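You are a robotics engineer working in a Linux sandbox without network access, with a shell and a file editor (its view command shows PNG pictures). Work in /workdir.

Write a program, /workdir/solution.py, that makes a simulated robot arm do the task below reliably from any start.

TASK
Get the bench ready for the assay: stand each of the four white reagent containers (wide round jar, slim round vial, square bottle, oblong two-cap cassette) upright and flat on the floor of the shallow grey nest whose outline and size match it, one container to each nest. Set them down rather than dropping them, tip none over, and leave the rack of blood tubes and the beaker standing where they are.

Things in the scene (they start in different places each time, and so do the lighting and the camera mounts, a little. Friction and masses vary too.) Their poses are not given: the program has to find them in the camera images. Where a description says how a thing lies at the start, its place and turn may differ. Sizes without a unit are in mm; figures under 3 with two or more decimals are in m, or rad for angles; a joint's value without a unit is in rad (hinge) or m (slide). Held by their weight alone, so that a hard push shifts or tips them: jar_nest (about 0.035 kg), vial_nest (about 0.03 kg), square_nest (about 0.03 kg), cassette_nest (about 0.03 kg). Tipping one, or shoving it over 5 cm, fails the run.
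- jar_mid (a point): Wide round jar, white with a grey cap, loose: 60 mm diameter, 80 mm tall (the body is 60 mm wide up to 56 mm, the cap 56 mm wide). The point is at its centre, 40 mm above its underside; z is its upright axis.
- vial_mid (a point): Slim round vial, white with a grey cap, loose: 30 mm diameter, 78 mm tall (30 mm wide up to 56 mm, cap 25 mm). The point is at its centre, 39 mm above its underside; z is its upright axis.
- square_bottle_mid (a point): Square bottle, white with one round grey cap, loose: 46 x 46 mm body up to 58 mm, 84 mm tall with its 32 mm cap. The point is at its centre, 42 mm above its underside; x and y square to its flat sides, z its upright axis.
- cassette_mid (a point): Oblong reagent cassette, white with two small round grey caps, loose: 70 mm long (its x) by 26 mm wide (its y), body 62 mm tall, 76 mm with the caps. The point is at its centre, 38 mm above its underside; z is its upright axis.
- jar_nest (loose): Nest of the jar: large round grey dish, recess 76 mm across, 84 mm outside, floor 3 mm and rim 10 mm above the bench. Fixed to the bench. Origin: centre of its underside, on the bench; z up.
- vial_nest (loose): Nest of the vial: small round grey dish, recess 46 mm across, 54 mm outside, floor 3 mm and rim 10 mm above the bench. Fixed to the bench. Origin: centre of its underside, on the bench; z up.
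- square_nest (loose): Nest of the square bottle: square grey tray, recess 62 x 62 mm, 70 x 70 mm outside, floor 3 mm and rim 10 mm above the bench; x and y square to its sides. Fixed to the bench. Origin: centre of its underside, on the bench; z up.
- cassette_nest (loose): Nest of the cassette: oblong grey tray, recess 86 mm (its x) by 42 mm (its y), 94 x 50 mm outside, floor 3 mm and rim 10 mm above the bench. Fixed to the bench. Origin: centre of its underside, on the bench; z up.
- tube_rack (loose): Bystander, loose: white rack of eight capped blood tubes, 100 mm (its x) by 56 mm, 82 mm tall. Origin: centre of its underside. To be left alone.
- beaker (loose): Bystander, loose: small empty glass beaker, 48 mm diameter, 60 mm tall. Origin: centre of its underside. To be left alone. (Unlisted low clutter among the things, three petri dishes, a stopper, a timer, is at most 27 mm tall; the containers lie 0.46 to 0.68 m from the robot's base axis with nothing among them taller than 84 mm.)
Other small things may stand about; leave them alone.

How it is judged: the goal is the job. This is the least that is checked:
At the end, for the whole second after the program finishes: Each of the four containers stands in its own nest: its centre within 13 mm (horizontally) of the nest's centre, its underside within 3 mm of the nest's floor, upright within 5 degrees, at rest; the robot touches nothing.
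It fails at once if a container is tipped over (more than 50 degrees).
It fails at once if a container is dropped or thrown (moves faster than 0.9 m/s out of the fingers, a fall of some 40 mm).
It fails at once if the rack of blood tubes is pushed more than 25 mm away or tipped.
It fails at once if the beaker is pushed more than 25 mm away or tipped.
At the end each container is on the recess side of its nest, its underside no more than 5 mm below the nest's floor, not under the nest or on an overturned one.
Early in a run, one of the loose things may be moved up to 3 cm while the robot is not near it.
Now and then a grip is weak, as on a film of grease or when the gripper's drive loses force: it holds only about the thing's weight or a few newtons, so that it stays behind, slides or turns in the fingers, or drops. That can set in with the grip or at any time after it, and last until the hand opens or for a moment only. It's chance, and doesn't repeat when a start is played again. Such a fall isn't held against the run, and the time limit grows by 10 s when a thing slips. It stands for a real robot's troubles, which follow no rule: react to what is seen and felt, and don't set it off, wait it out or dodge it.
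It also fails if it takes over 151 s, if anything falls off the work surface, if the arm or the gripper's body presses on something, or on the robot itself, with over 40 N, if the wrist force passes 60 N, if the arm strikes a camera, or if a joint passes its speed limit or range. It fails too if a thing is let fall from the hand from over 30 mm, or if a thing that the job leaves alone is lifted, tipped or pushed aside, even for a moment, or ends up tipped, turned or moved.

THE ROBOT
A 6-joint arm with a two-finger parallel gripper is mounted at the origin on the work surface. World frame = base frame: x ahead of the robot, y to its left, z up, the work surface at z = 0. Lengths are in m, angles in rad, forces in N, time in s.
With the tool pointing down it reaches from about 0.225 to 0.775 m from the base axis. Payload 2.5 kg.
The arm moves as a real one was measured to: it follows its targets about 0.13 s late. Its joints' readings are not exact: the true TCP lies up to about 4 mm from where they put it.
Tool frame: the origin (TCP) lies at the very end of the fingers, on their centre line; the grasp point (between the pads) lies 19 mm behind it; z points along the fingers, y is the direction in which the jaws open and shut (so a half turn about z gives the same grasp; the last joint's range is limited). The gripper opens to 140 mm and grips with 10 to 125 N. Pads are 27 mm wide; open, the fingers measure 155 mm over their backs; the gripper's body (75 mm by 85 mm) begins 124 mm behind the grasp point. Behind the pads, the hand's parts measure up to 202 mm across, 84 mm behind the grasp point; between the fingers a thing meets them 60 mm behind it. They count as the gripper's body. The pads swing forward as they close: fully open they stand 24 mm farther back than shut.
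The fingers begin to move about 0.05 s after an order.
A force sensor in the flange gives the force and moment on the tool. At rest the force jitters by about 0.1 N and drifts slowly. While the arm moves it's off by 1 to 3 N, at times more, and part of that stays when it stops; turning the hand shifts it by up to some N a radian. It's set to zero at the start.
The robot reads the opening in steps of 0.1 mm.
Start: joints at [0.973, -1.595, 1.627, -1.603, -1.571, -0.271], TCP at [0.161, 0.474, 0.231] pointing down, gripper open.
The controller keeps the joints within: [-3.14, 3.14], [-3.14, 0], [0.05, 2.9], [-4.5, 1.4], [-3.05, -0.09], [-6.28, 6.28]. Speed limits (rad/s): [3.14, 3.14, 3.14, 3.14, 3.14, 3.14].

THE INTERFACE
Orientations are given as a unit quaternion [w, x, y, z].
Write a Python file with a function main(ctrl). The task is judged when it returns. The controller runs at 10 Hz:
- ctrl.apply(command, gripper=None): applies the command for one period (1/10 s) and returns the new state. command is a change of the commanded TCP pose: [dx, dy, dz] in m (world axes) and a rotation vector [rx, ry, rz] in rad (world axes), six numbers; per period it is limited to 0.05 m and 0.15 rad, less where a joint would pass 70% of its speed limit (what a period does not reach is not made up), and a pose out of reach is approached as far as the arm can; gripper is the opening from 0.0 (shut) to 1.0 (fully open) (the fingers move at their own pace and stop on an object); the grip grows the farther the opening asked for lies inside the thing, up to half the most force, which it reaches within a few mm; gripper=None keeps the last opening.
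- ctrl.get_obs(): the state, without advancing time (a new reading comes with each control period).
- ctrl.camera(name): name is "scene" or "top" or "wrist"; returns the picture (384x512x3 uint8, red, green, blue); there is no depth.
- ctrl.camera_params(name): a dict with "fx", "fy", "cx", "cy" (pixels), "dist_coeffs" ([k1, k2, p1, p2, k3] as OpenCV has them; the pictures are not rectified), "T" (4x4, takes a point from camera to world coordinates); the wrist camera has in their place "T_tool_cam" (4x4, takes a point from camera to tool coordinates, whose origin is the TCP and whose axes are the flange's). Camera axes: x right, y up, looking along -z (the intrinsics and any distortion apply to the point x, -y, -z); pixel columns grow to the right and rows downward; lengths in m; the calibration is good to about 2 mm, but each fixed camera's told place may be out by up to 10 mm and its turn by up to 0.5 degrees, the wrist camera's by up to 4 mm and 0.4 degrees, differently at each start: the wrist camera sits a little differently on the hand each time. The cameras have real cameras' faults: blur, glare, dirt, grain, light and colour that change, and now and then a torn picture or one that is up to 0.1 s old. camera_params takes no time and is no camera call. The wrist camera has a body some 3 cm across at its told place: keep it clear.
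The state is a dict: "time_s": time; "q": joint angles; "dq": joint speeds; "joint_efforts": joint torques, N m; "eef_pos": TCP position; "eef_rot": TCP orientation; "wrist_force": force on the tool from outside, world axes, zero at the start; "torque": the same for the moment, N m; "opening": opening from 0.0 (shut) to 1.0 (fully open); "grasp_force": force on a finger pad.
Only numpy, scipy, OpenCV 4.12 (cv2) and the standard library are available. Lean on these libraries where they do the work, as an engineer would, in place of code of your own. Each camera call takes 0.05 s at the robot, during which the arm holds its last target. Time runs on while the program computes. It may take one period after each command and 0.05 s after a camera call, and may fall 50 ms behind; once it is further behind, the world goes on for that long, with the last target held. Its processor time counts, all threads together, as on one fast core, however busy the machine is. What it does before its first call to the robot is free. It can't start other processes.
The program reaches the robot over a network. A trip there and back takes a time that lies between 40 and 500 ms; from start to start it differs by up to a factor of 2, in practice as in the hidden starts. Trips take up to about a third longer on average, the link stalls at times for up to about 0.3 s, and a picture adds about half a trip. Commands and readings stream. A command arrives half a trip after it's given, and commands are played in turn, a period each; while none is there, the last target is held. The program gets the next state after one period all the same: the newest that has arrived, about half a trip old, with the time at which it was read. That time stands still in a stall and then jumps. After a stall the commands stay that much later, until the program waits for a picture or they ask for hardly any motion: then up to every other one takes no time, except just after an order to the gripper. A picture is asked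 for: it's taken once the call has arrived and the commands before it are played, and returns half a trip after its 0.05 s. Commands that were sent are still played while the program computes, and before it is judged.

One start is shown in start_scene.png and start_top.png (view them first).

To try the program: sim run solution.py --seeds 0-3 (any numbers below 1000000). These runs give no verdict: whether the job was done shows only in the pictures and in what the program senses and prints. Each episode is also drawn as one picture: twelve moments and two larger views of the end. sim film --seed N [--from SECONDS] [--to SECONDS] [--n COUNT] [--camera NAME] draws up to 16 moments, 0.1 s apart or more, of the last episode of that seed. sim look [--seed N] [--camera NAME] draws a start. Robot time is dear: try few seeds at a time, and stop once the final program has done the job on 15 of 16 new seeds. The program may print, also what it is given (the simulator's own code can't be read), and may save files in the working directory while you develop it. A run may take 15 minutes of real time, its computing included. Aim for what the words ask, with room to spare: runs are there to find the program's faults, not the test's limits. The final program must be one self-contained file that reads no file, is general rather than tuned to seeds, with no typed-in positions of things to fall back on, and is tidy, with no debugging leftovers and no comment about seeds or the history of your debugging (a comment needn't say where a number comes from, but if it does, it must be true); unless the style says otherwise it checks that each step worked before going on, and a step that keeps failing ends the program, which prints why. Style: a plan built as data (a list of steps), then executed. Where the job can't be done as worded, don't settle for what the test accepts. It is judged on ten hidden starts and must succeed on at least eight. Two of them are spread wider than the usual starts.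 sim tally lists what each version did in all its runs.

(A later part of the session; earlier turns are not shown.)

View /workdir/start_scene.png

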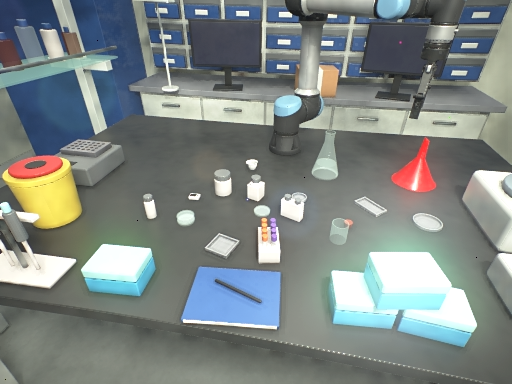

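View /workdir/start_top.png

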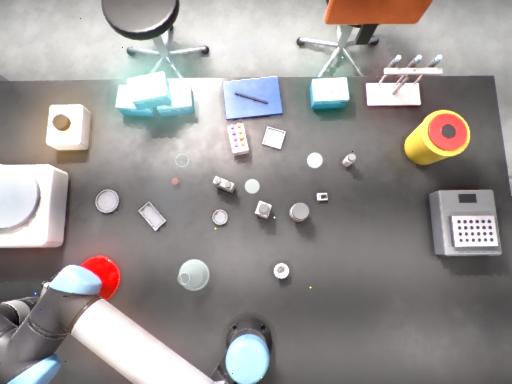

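```bash
cd /workdir; cat > dev/vision.py <<'E'
from dataclasses import dataclass, field, replace
from functools import lru_cache

import cv2
import numpy as np
from scipy.optimize import least_squares
from scipy.spatial.transform import Rotation

cv2.setNumThreads(1)


# ---------------------------------------------------------------- shapes

@dataclass(frozen=True)
class Part:
    """An upright prism: a cylinder if it has no width, else a box."""
    length: float
    width: float
    bottom: float
    top: float
    x: float = 0.0


@dataclass(frozen=True)
class Shape:
    """Parts from the base up, and the turn after which the shape repeats (0 if round)."""
    parts: tuple
    period: float = 0.0
    rim: float = 0.0

    @property
    def height(self):
        return self.parts[-1].top


def nest_shape(length, width, period):
    return Shape((Part(length, width, 0, 0.010),), period, rim=0.004)


SHAPES = {
    "jar": Shape((Part(0.060, 0, 0, 0.056), Part(0.056, 0, 0.063, 0.080))),
    "vial": Shape((Part(0.030, 0, 0, 0.056), Part(0.025, 0, 0.064, 0.078))),
    "square bottle": Shape((Part(0.046, 0.046, 0, 0.058), Part(0.032, 0, 0.068, 0.084)), np.pi / 2),
    "cassette": Shape((Part(0.070, 0.026, 0, 0.062), Part(0.020, 0, 0.064, 0.076, -0.018),
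                       Part(0.020, 0, 0.064, 0.076, 0.018)), np.pi),
    "jar nest": nest_shape(0.084, 0, 0),
    "vial nest": nest_shape(0.054, 0, 0),
    "square bottle nest": nest_shape(0.070, 0.070, np.pi / 2),
    "cassette nest": nest_shape(0.094, 0.050, np.pi),
    "rack": Shape((Part(0.100, 0.056, 0, 0.046),), np.pi),
    "beaker": Shape((Part(0.048, 0, 0, 0.060),)),
}


@dataclass(frozen=True)
class Thing:
    """A shape at a place; `score` (up to 1) says how much of its outline was seen there."""
    name: str
    x: float
    y: float
    yaw: float = 0.0
    z: float = 0.0
    score: float = 0.0

    @property
    def shape(self):
        return SHAPES[self.name]

    @property
    def xy(self):
        return np.array([self.x, self.y])


def turn(yaw):
    c, s = np.cos(yaw), np.sin(yaw)
    return np.array([[c, -s, 0], [s, c, 0], [0, 0, 1]])


def wrap(angle, period=2 * np.pi):
    return (angle + period / 2) % period - period / 2


@lru_cache(maxsize=None)
def ring(part, inset=0.0, spacing=0.005):
    """Midpoints and anticlockwise steps of short pieces round the top of a part."""
    a, b = part.length / 2 - inset, part.width / 2 - inset
    if part.width:
        corners = np.array([[a, b], [-a, b], [-a, -b], [a, -b], [a, b]])
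        xy = np.vstack([np.linspace(p, q, int(np.linalg.norm(q - p) / spacing) + 1, endpoint=False)
                        for p, q in zip(corners, corners[1:])])
    else:
        angles = np.linspace(0, 2 * np.pi, max(20, int(2 * np.pi * a / spacing)), endpoint=False)
        xy = a * np.c_[np.cos(angles), np.sin(angles)]
    points = np.c_[xy[:, 0] + part.x, xy[:, 1], np.full(len(xy), part.top)]
    steps = np.roll(points, -1, axis=0) - points
    return points + steps / 2, steps


def top_edges(shape, part):
    """The edges of a part's top face, directed so that a nest's bright rim lies to their left."""
    points, steps = ring(part)
    if shape.rim:
        inner, inner_steps = ring(part, shape.rim)
        return np.vstack([points, inner]), np.vstack([steps, -inner_steps])
    return points, steps


def side_edges(part, eye):
    """The foot and the upright edges of a part, as far as they face the eye."""
    points, steps = ring(part)
    facing = (steps[:, 1] * (eye[0] - points[:, 0]) - steps[:, 0] * (eye[1] - points[:, 1])) > 0
    tall = part.top - part.bottom
    all_points, all_steps = [points[facing] - [0, 0, tall]], [steps[facing]]
    count = int(tall / 0.007) + 1
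    drops = np.outer((np.arange(count) + 0.5) / count, [0, 0, tall])
    for i in np.flatnonzero(facing != np.roll(facing, 1)):
        all_points.append(points[i] - steps[i] / 2 - drops)
        all_steps.append(np.tile([0, 0, tall / count], (count, 1)))
    return np.vstack(all_points), np.vstack(all_steps)


def behind_cap(points, cap, eye):
    """Whether the sight line to each point passes through a cylindrical cap."""
    slope = (eye[:2] - points[:, :2]) / (eye[2] - points[:, 2:])
    offset = points[:, :2] - [cap.x, 0]
    rise = -(offset * slope).sum(1) / ((slope ** 2).sum(1) + 1e-9)
    rise = np.clip(rise, 0, cap.top - points[:, 2])
    return np.linalg.norm(offset + slope * rise[:, None], axis=1) < cap.length / 2


def visible_edges(thing, eye):
    """Midpoints and steps, in the world, of the pieces of edge that show from the eye."""
    shape, rotation, origin = thing.shape, turn(thing.yaw), np.array([thing.x, thing.y, thing.z])
    eye = (eye - origin) @ rotation
    all_points, all_steps = [], []
    for part in shape.parts:
        points, steps = top_edges(shape, part)
        if not shape.rim:
            side, side_steps = side_edges(part, eye)
            points, steps = np.vstack([points, side]), np.vstack([steps, side_steps])
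        if part is shape.parts[0]:
            for cap in shape.parts[1:]:
                shown = ~behind_cap(points, cap, eye)
                points, steps = points[shown], steps[shown]
        all_points.append(points)
        all_steps.append(steps)
    return np.vstack(all_points) @ rotation.T + origin, np.vstack(all_steps) @ rotation.T


# ---------------------------------------------------------------- pictures

OPEN_FINGERS = np.array([[0, 300], [52, 242], [100, 226], [160, 200], [177, 203], [177, 246], [158, 264],
                         [218, 306], [294, 306], [354, 264], [335, 246], [335, 203], [352, 200],
                         [412, 226], [460, 242], [512, 300], [512, 384], [0, 384]], np.int32)


class Camera:
    """The wrist camera's lens, and its mount with a correction found from the pictures."""

    def __init__(self, params):
        self.focal = np.array([params["fx"], params["fy"]])
        self.centre = np.array([params["cx"], params["cy"]])
        self.distortion = np.asarray(params["dist_coeffs"], float)
        self.told_mount = np.asarray(params["T_tool_cam"], float)
        self.mount = self.told_mount

    def correct(self, error):
        change = np.eye(4)
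        change[:3, :3], change[:3, 3] = Rotation.from_rotvec(error[3:]).as_matrix(), error[:3]
        self.mount = self.told_mount @ change

    def project(self, points, tool):
        pose = tool @ self.mount
        local = (points - pose[:3, 3]) @ pose[:3, :3]
        x, y = local[..., 0] / -local[..., 2], local[..., 1] / local[..., 2]
        k1, k2, p1, p2, k3 = self.distortion
        r2 = np.minimum(x * x + y * y, 2.5)
        gain = 1 + r2 * (k1 + r2 * (k2 + r2 * k3))
        bent = np.stack([x * gain + 2 * p1 * x * y + p2 * (r2 + 2 * x * x),
                         y * gain + 2 * p2 * x * y + p1 * (r2 + 2 * y * y)], axis=-1)
        return bent * self.focal + self.centre


def edge_field(grey, floor):
    """The gradient, scaled so that faint and strong edges alike peak near length 1."""
    gx, gy = (cv2.Sobel(grey, cv2.CV_32F, *order, scale=1 / 8) for order in ((1, 0), (0, 1)))
    size = cv2.magnitude(gx, gy)
    scale = (size + cv2.dilate(size, np.ones((5, 5), np.uint8))) / 2 + floor
    return cv2.merge([gx / scale, gy / scale])


def sample(image, pixels):
    return cv2.remap(image, np.ascontiguousarray(pixels, np.float32), None, cv2.INTER_LINEAR)


class View:
    """One wrist picture, taken at a tool pose; `hidden` polygons are left out."""

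    def __init__(self, camera, picture, tool, hidden=(OPEN_FINGERS,)):
        self.camera, self.picture, self.tool = camera, picture, tool
        self.clear = np.zeros(picture.shape[:2], np.float32)
        self.clear[3:-3, 3:-3] = 1
        for polygon in hidden:
            cv2.fillPoly(self.clear, [polygon], 0)
        self.grey = cv2.GaussianBlur(picture.astype(np.float32).mean(axis=2), (0, 0), 0.7)
        self.grain = 1.0 + 2.5 * float(np.median(np.abs(np.diff(self.grey[:190], axis=0))))
        self.edges = edge_field(self.grey, self.grain) * self.clear[..., None]

    @property
    def eye(self):
        return (self.tool @ self.camera.mount)[:3, 3]

    def project(self, points):
        return self.camera.project(points, self.tool)

    def shows(self, thing, share=0.8):
        body = thing.shape.parts[0]
        points = ring(body)[0] @ turn(thing.yaw).T + [thing.x, thing.y, thing.z]
        points = np.vstack([points, points - [0, 0, body.top]])
        return sample(self.clear, self.project(points)[None]).mean() > share

    def match(self, thing, shifts):
        """How well the picture's edges follow the thing's outline, for each shift of it."""
        points, steps = visible_edges(thing, self.eye)
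        pixels, ahead, moved_x, moved_y = self.project(
            np.stack([points, points + steps, points + [1e-3, 0, 0], points + [0, 1e-3, 0]]))
        along = (ahead - pixels).astype(np.float32)
        slopes = np.stack([moved_x - pixels, moved_y - pixels]).reshape(2, -1).astype(np.float32) * 1e3
        field = sample(self.edges, (shifts.astype(np.float32) @ slopes).reshape(len(shifts), -1, 2)
                       + pixels.astype(np.float32))
        across = field[..., 0] * along[:, 1] - field[..., 1] * along[:, 0]
        askew = field[..., 0] * along[:, 0] + field[..., 1] * along[:, 1]
        support = (across if thing.shape.rim else np.abs(across)) - np.abs(askew)
        length = np.linalg.norm(along, axis=1)
        shown = max(length @ sample(self.clear, pixels[None])[0], 0.7 * length.sum())
        return support.sum(axis=1) / shown


# ---------------------------------------------------------------- finding things

def yaws_of(shape, step=0.13):
    return np.linspace(0, shape.period, max(1, round(shape.period / step)), endpoint=False)


def best_match(views, thing, reach, step, yaws):
    """The best pose on a grid round the thing, scored by the mean over the views."""
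    line = np.arange(-round(reach / step), round(reach / step) + 1) * step
    shifts = np.stack(np.meshgrid(line, line), axis=-1).reshape(-1, 2)
    scores = np.array([np.mean([view.match(replace(thing, yaw=yaw), shifts) for view in views], axis=0)
                       for yaw in yaws])
    i, j = np.unravel_index(scores.argmax(), scores.shape)
    return replace(thing, x=thing.x + shifts[j, 0], y=thing.y + shifts[j, 1], yaw=yaws[i],
                   score=float(scores[i, j]))


def locate(views, thing, reach, any_yaw=False):
    """Search within `reach` of the thing's supposed place, coarsely and then finely."""
    def near(yaw, spread):
        return yaw + np.array(spread if thing.shape.period else [0.0])

    yaws = yaws_of(thing.shape) if any_yaw else near(thing.yaw, [-0.1, 0, 0.1])
    thing = best_match(views, thing, reach, 0.002, yaws)
    return best_match(views, thing, 0.002, 0.0005, near(thing.yaw, [-0.06, -0.03, 0, 0.03, 0.06]))


class BenchMap:
    """The survey pictures laid over one another on level planes above the bench."""
    CELL = 0.002
    X, Y = np.meshgrid(np.arange(0.10, 0.82, CELL), np.arange(-0.72, 0.72, CELL))
    IN_REACH = (np.abs(np.hypot(X, Y) - 0.57) < 0.19) & (np.abs(np.arctan2(Y, X)) < 1.15)

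    def __init__(self, views):
        self.views, self.planes = views, {}

    def pixels(self, view, z):
        x, y = (cv2.resize(grid, None, fx=1 / 8, fy=1 / 8) for grid in (self.X, self.Y))
        coarse = view.project(np.dstack([x, y, np.full_like(x, z)])).astype(np.float32)
        return cv2.resize(coarse, self.X.shape[::-1])

    def plane(self, z, signed):
        """Mean edge directions at a height; unsigned ones are held as doubled angles."""
        key = round(z / 0.005), signed
        if key not in self.planes:
            total, count = 0, 0
            for view in self.views:
                pixels = self.pixels(view, key[0] * 0.005)
                clear = sample(view.clear, pixels)
                gx, gy = cv2.split(edge_field(sample(view.grey, pixels), view.grain))
                clear = cv2.erode(clear, None)
                total = total + np.array([gx, gy] if signed else [gx * gx - gy * gy, 2 * gx * gy]) * clear
                count = count + clear
            self.planes[key] = total / np.maximum(count, 2)
        return self.planes[key]

    def response(self, shape, yaw, half=32):
        """How well the shape's level outlines fit at every cell."""
        total, count = 0, 0
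        for z in {part.top for part in shape.parts}:
            edges = [top_edges(shape, part) for part in shape.parts if part.top == z]
            points, steps = (np.vstack(arrays) @ turn(yaw).T for arrays in zip(*edges))
            normal = np.arctan2(steps[:, 0], -steps[:, 1]) * (1 if shape.rim else 2)
            columns, rows = np.round(points[:, :2] / self.CELL + half).astype(int).T
            for plane, weights in zip(self.plane(z, bool(shape.rim)), (np.cos(normal), np.sin(normal))):
                kernel = np.zeros((2 * half + 1,) * 2, np.float32)
                np.add.at(kernel, (rows, columns), weights)
                total = total + cv2.filter2D(plane, -1, kernel)
            count += len(points)
        return total / count

    def candidates(self, name, count):
        yaws = yaws_of(SHAPES[name], 0.17)
        responses = np.array([self.response(SHAPES[name], yaw) for yaw in yaws])
        best = responses.max(axis=0) * self.IN_REACH
        for _ in range(count):
            row, column = np.unravel_index(best.argmax(), best.shape)
            yield Thing(name, self.X[row, column], self.Y[row, column], yaws[responses[:, row, column].argmax()],
                        score=best[row, column])
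            cv2.circle(best, (int(column), int(row)), 10, 0, -1)


def calibrate(camera, views, things):
    """Correct the camera's mount so that the views agree on where the things are."""
    sightings = []
    for index, thing in enumerate(things):
        for view in views:
            if view.shows(thing):
                seen = locate([view], thing, 0.014)
                if seen.score > 0.3:
                    z = 0.010 if thing.shape.rim else 0.7 * thing.shape.height
                    sightings.append((index, view, z, view.project(np.array([seen.x, seen.y, z]))))

    def residuals(values):
        camera.correct(values[:6])
        places = values[6:].reshape(-1, 2)
        misses = [view.project(np.array([*places[index], z])) - pixel for index, view, z, pixel in sightings]
        return np.concatenate(misses + [values[:3] / 0.004, values[3:6] / 0.006])

    start = np.concatenate([np.zeros(6)] + [thing.xy for thing in things])
    fit = least_squares(residuals, start, loss="cauchy", x_scale=0.003, max_nfev=20)
    camera.correct(fit.x[:6])
    return fit


def rate(views, thing):
    """Refine a candidate in all views that show it, and score it by the best three."""
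    views = [view for view in views if view.shows(thing)]
    if not views:
        return replace(thing, score=0.0)
    thing = locate(views, thing, 0.008)
    scores = sorted(best_match([view], thing, 0.001, 0.001, [thing.yaw]).score for view in views)[-3:]
    return replace(thing, score=sum(scores) / max(2, len(scores)))
E
cat > dev/tv.py <<'E'
import sys,pickle,time; sys.path.insert(0,'dev')
from vision import *
def tool(o):
    T=np.eye(4);q=o['eef_rot'];T[:3,:3]=Rotation.from_quat([*q[1:],q[0]]).as_matrix();T[:3,3]=o['eef_pos'];return T
def load(k):
    D=pickle.load(open(f'dev/data/c{k}.pkl','rb'));cam=Camera(D['par']['wrist'])
    return cam,[View(cam,im,tool(o)) for n,im,o in D['shots'] if n=='wrist']
def draw(v,things,s=2):
    im=cv2.resize(v.picture[...,::-1],None,fx=s,fy=s,interpolation=cv2.INTER_CUBIC)
    for t in things:
        for p in v.project(visible_edges(t,v.eye)[0]): cv2.circle(im,tuple(np.round((p+.5)*s-.5).astype(int)),1 if s>2 else 0,(0,0,255),-1)
    return im
if __name__=='__main__':
  np.set_printoptions(precision=2,suppress=True,linewidth=200)
  ALL={}
  for k in range(6):
    cam,V=load(k);t=time.process_time()
    M=BenchMap(V);A=[next(M.candidates(n,1)) for n in('jar nest','square bottle nest','cassette nest','jar','square bottle')]
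    f=calibrate(cam,V,A);print(k,'cal',f.x[:3]*1e3,np.degrees(f.x[3:6]),len(f.fun)//2,np.percentile(abs(f.fun),[50,90,100]),time.process_time()-t)
    M=BenchMap(V);B=[]
    for n in SHAPES:
        C=[(c.score,rate(V,c)) for c in M.candidates(n,5)]
        print('  %-20s'%n,' | '.join('%.2f %.2f (%4d %4d)'%(a,c.score,c.x*1e3,c.y*1e3) for a,c in C))
        B.append(max((c for a,c in C),key=lambda c:c.score))
    print(time.process_time()-t);ALL[k]=(f.x[:6],B)
    if k==2: cv2.imwrite('m.png',np.vstack([draw(V[i],B,3)[:720] for i in (2,3,8)]))
  pickle.dump(ALL,open('dev/all.pkl','wb'))
E
OMP_NUM_THREADS=1 python3 dev/tv.py
```

View /workdir/m.png

```text
0 cal [-1.61  1.21 -1.86] [-0.   -0.15 -0.2 ] 15 [0.2  0.49 1.51] 1.420146455
  jar                  0.38 0.55 ( 669  -17) | 0.13 0.18 ( 450  435) | 0.11 0.15 ( 541  256) | 0.10 0.14 ( 540 -333) | 0.10 0.14 ( 550   10)
  vial                 0.21 0.41 ( 392 -234) | 0.14 0.03 ( 470  236) | 0.14 0.12 ( 485 -193) | 0.14 0.20 ( 543 -309) | 0.14 0.13 ( 687  -19)
  square bottle        0.26 0.39 ( 446  441) | 0.15 0.13 ( 696 -135) | 0.14 0.13 ( 671  -25) | 0.13 0.09 ( 458   37) | 0.13 0.15 ( 549  251)
  cassette             0.25 0.42 ( 549 -329) | 0.15 0.12 ( 704 -147) | 0.14 0.13 ( 407 -233) | 0.14 0.14 ( 411 -291) | 0.14 0.21 ( 398 -254)
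  jar nest             0.38 0.25 ( 540   21) | 0.12 -0.05 ( 618   90) | 0.11 -0.02 ( 640  115) | 0.10 -0.03 ( 663 -124) | 0.09 -0.05 ( 651   79)
  vial nest            0.46 0.49 ( 540 -234) | 0.28 0.32 ( 437   40) | 0.23 0.22 ( 621 -297) | 0.18 0.22 ( 544  256) | 0.17 0.06 ( 650   95)
  square bottle nest   0.34 0.38 ( 445  350) | 0.24 0.15 ( 615   98) | 0.23 0.14 ( 638   89) | 0.20 0.13 ( 621  116) | 0.19 0.13 ( 644  108)
  cassette nest        0.48 0.51 ( 630  103) | 0.28 0.31 ( 640   99) | 0.27 0.25 ( 618  107) | 0.19 0.06 ( 601   89) | 0.19 0.13 ( 432  341)
  rack                 0.21 0.11 ( 361  658) | 0.19 0.16 ( 385  658) | 0.18 0.45 ( 672 -138) | 0.16 0.20 ( 629   90) | 0.15 0.20 ( 537 -314)
  beaker               0.33 0.47 ( 548  254) | 0.29 0.23 ( 456   36) | 0.19 0.35 ( 543 -234) | 0.19 0.20 ( 544 -348) | 0.19 0.18 ( 452   62)
4.5641305139999995
1 cal [-1.43 -1.14  3.45] [ 0.05 -0.08 -0.28] 23 [ 0.18  0.48 10.56] 1.5231173460000003
  jar                  0.37 0.62 ( 587  152) | 0.18 0.24 ( 570  303) | 0.17 0.25 ( 348 -393) | 0.17 0.26 ( 540  428) | 0.15 0.24 ( 334 -403)
  vial                 0.34 0.57 ( 481 -192) | 0.23 0.26 ( 338 -407) | 0.22 0.34 ( 556  294) | 0.21 0.29 ( 701 -171) | 0.20 0.32 ( 683 -132)
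  square bottle        0.44 0.55 ( 341 -404) | 0.21 0.19 ( 693 -165) | 0.19 0.24 ( 561  290) | 0.18 0.18 ( 680 -145) | 0.16 0.03 ( 330 -622)
  cassette             0.27 0.56 ( 692 -152) | 0.15 0.10 ( 361  623) | 0.15 0.19 ( 673 -122) | 0.15 0.22 ( 473 -207) | 0.15 0.09 ( 382  622)
  jar nest             0.32 0.61 ( 561  431) | 0.12 -0.10 ( 289  362) | 0.11 -0.04 ( 490   90) | 0.11 -0.03 ( 484   60) | 0.11 -0.09 ( 313  339)
  vial nest            0.59 0.64 ( 523 -369) | 0.30 0.34 ( 493  -26) | 0.27 0.31 ( 597 -292) | 0.21 0.12 ( 565  299) | 0.18 0.07 ( 482   76)
  square bottle nest   0.62 0.65 ( 481   76) | 0.26 0.15 ( 486   98) | 0.26 0.14 ( 462   80) | 0.24 0.14 ( 478   58) | 0.24 0.24 ( 494   74)
  cassette nest        0.34 0.22 ( 473   90) | 0.30 0.20 ( 469   66) | 0.30 0.19 ( 491   63) | 0.28 0.15 ( 495   84) | 0.28 0.60 ( 301  350)
  rack                 0.25 0.59 ( 704  -28) | 0.24 0.35 ( 488   88) | 0.22 0.21 ( 337 -645) | 0.21 0.21 ( 354 -640) | 0.20 0.38 ( 308  352)
  beaker               0.55 0.70 ( 565  300) | 0.28 0.36 ( 339 -404) | 0.25 0.37 ( 495  -26) | 0.23 0.40 ( 521 -367) | 0.22 0.36 ( 581  150)
4.928969015000001
2 cal [-1.03  0.55 -0.44] [ 0.04 -0.12 -0.12] 30 [0.21 0.52 9.31] 1.5702960729999997
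  jar                  0.33 0.62 ( 550  -46) | 0.20 0.27 ( 535 -440) | 0.18 0.16 ( 462   -2) | 0.17 0.25 ( 359 -342) | 0.14 0.27 ( 574 -270)
  vial                 0.39 0.57 ( 377  271) | 0.22 0.28 ( 540 -455) | 0.18 0.13 ( 462   -7) | 0.17 0.21 ( 687  157) | 0.16 0.24 ( 364 -338)
  square bottle        0.43 0.57 ( 541 -450) | 0.21 0.17 ( 465    2) | 0.19 0.19 ( 676  154) | 0.18 0.17 ( 594  255) | 0.18 0.18 ( 382  273)
  cassette             0.31 0.42 ( 686  175) | 0.17 0.26 ( 682   39) | 0.16 0.20 ( 357  266) | 0.16 0.19 ( 530 -436) | 0.15 0.15 ( 504 -437)
  jar nest             0.59 0.64 ( 527   93) | 0.13 -0.06 ( 678 -167) | 0.12 -0.07 ( 649 -177) | 0.11 -0.01 ( 509  312) | 0.10 -0.06 ( 657 -200)
  vial nest            0.63 0.65 ( 346 -340) | 0.33 0.33 ( 453    1) | 0.26 0.30 ( 581 -271) | 0.18 0.34 ( 595  288) | 0.18 0.00 ( 669 -187)
  square bottle nest   0.53 0.64 ( 525  321) | 0.28 0.20 ( 648 -158) | 0.28 0.18 ( 657 -182) | 0.25 0.15 ( 675 -175) | 0.25 0.16 ( 667 -151)
  cassette nest        0.61 0.65 ( 662 -166) | 0.34 0.36 ( 666 -177) | 0.31 0.34 ( 658 -155) | 0.30 0.20 ( 524  337) | 0.29 0.20 ( 525  305)
  rack                 0.28 0.61 ( 689   24) | 0.27 0.27 ( 335 -643) | 0.27 0.13 ( 366 -643) | 0.24 0.14 ( 381 -643) | 0.20 0.23 ( 324 -643)
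  beaker               0.51 0.41 ( 465    0) | 0.50 0.61 ( 592  256) | 0.34 0.35 ( 359 -339) | 0.27 0.32 ( 540 -451) | 0.26 0.40 ( 579 -270)
5.029641333000001
3 cal [0.65 1.53 0.69] [ 0.09 -0.18 -0.2 ] 24 [0.14 0.48 4.  ] 1.6471224639999988
  jar                  0.39 0.56 ( 431 -369) | 0.18 0.27 ( 653 -101) | 0.14 0.21 ( 570  246) | 0.14 0.29 ( 634   89) | 0.13 0.29 ( 540 -288)
  vial                 0.33 0.41 ( 316  365) | 0.18 0.27 ( 462 -479) | 0.17 0.29 ( 440 -448) | 0.16 0.22 ( 661 -106) | 0.16 0.17 ( 457  175)
  square bottle        0.42 0.55 ( 657 -109) | 0.20 0.18 ( 464 -472) | 0.18 0.19 ( 564  242) | 0.17 0.15 ( 480   -9) | 0.16 0.20 ( 450 -450)
  cassette             0.30 0.51 ( 450 -465) | 0.16 0.24 ( 334  360) | 0.15 0.19 ( 295  369) | 0.14 0.26 ( 415  280) | 0.14 0.10 ( 411  622)
  jar nest             0.56 0.66 ( 647  107) | 0.12 -0.07 ( 417  284) | 0.10 -0.05 ( 390  271) | 0.10 -0.01 ( 464  165) | 0.10 -0.03 ( 619 -210)
  vial nest            0.60 0.61 ( 449  168) | 0.30 0.29 ( 470  -11) | 0.29 0.36 ( 544 -289) | 0.19 0.14 ( 566  242) | 0.17 -0.01 ( 396  293)
  square bottle nest   0.55 0.65 ( 602 -204) | 0.26 0.31 ( 608 -196) | 0.24 0.33 ( 596 -212) | 0.24 0.22 ( 405  298) | 0.22 0.27 ( 610 -210)
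  cassette nest        0.36 0.67 ( 401  283) | 0.30 0.19 ( 602 -188) | 0.30 0.21 ( 618 -203) | 0.28 0.20 ( 603 -220) | 0.27 0.21 ( 587 -207)
  rack                 0.38 0.66 ( 702    2) | 0.22 0.35 ( 717    2) | 0.22 0.44 ( 689    1) | 0.21 0.21 ( 346 -643) | 0.20 0.22 ( 340 -643)
  beaker               0.46 0.63 ( 564  242) | 0.36 0.41 ( 481  -10) | 0.27 0.33 ( 455  175) | 0.26 0.36 ( 655 -111) | 0.22 0.55 ( 540 -291)
5.2252063500000006
4 cal [-2.24  2.1   1.78] [0.09 0.03 0.1 ] 27 [0.12 0.35 0.61] 1.676077153999998
  jar                  0.39 0.62 ( 555 -372) | 0.22 0.30 ( 459 -400) | 0.17 0.25 ( 387  249) | 0.14 0.26 ( 648  -20) | 0.13 0.35 ( 564 -275)
  vial                 0.38 0.57 ( 331  349) | 0.23 0.25 ( 390  244) | 0.22 0.36 ( 459 -101) | 0.18 0.27 ( 420 -119) | 0.17 0.27 ( 458 -399)
  square bottle        0.43 0.58 ( 457 -398) | 0.19 0.23 ( 395  246) | 0.19 0.07 ( 324 -630) | 0.18 0.21 ( 431 -123) | 0.18 0.20 ( 556 -368)
  cassette             0.28 0.54 ( 439 -110) | 0.16 0.21 ( 324  330) | 0.15 0.14 ( 345  346) | 0.14 0.19 ( 471  -94) | 0.14 0.17 ( 313  355)
  jar nest             0.64 0.65 ( 578 -268) | 0.12 -0.07 ( 491  427) | 0.12 -0.00 ( 241  528) | 0.11 -0.01 ( 524  238) | 0.11 -0.07 ( 463  439)
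  vial nest            0.66 0.66 ( 374  246) | 0.28 0.35 ( 497   30) | 0.25 0.22 ( 710 -193) | 0.17 0.11 ( 584 -270) | 0.16 0.02 ( 578 -252)
  square bottle nest   0.50 0.67 ( 508  234) | 0.22 0.32 ( 514  225) | 0.22 0.30 ( 502  244) | 0.22 0.33 ( 500  229) | 0.21 0.29 ( 516  240)
  cassette nest        0.35 0.62 ( 479  439) | 0.25 0.23 ( 523  230) | 0.24 0.19 ( 493  236) | 0.23 0.19 ( 510  250) | 0.22 0.39 ( 475  428)
  rack                 0.28 0.63 ( 676  -22) | 0.24 0.23 ( 336 -643) | 0.22 0.11 ( 362 -641) | 0.21 0.23 ( 329 -643) | 0.20 0.17 ( 395 -641)
  beaker               0.40 0.43 ( 389  245) | 0.31 0.58 ( 601  302) | 0.29 0.47 ( 504   27) | 0.28 0.36 ( 457 -398) | 0.25 0.40 ( 554 -366)
5.186795094000001
5 cal [-2.51 -3.1   1.8 ] [ 0.02 -0.07  0.09] 28 [0.17 0.49 1.18] 1.660355127999999
  jar                  0.43 0.61 ( 452 -260) | 0.17 0.14 ( 451   41) | 0.15 0.22 ( 501  409) | 0.13 0.26 ( 661    0) | 0.13 0.21 ( 567  309)
  vial                 0.35 0.65 ( 569   73) | 0.23 0.30 ( 402 -360) | 0.19 0.27 ( 412 -402) | 0.19 0.14 ( 448   29) | 0.16 0.25 ( 501  425)
  square bottle        0.37 0.56 ( 498  422) | 0.21 0.15 ( 454   37) | 0.19 0.20 ( 416 -393) | 0.17 0.21 ( 413 -369) | 0.16 0.06 ( 325 -631)
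  cassette             0.41 0.52 ( 406 -381) | 0.17 0.22 ( 410 -407) | 0.16 0.21 ( 402 -345) | 0.15 0.17 ( 433 -381) | 0.14 0.24 ( 563   91)
  jar nest             0.65 0.65 ( 628 -150) | 0.12 -0.02 ( 550  219) | 0.11 -0.04 ( 534  237) | 0.10 -0.07 ( 413 -154) | 0.10 -0.09 ( 566 -184)
  vial nest            0.51 0.63 ( 659  297) | 0.29 0.29 ( 440   40) | 0.25 0.29 ( 605 -274) | 0.22 -0.03 ( 395 -127) | 0.18 -0.01 ( 399 -170)
  square bottle nest   0.48 0.61 ( 533  221) | 0.26 0.13 ( 406 -135) | 0.23 0.12 ( 386 -137) | 0.22 0.29 ( 544  217) | 0.22 0.13 ( 515  228)
  cassette nest        0.32 0.63 ( 397 -148) | 0.26 0.18 ( 526  235) | 0.26 0.17 ( 548  226) | 0.26 0.18 ( 539  206) | 0.22 0.05 ( 417 -124)
  rack                 0.42 0.67 ( 688    3) | 0.23 0.41 ( 674    1) | 0.23 0.32 ( 704    5) | 0.23 0.25 ( 410 -156) | 0.22 0.10 ( 350 -642)
  beaker               0.49 0.37 ( 455   36) | 0.46 0.58 ( 560  308) | 0.26 0.38 ( 498  421) | 0.24 0.34 ( 448 -255) | 0.22 0.33 ( 603 -274)
5.379852017999998
```

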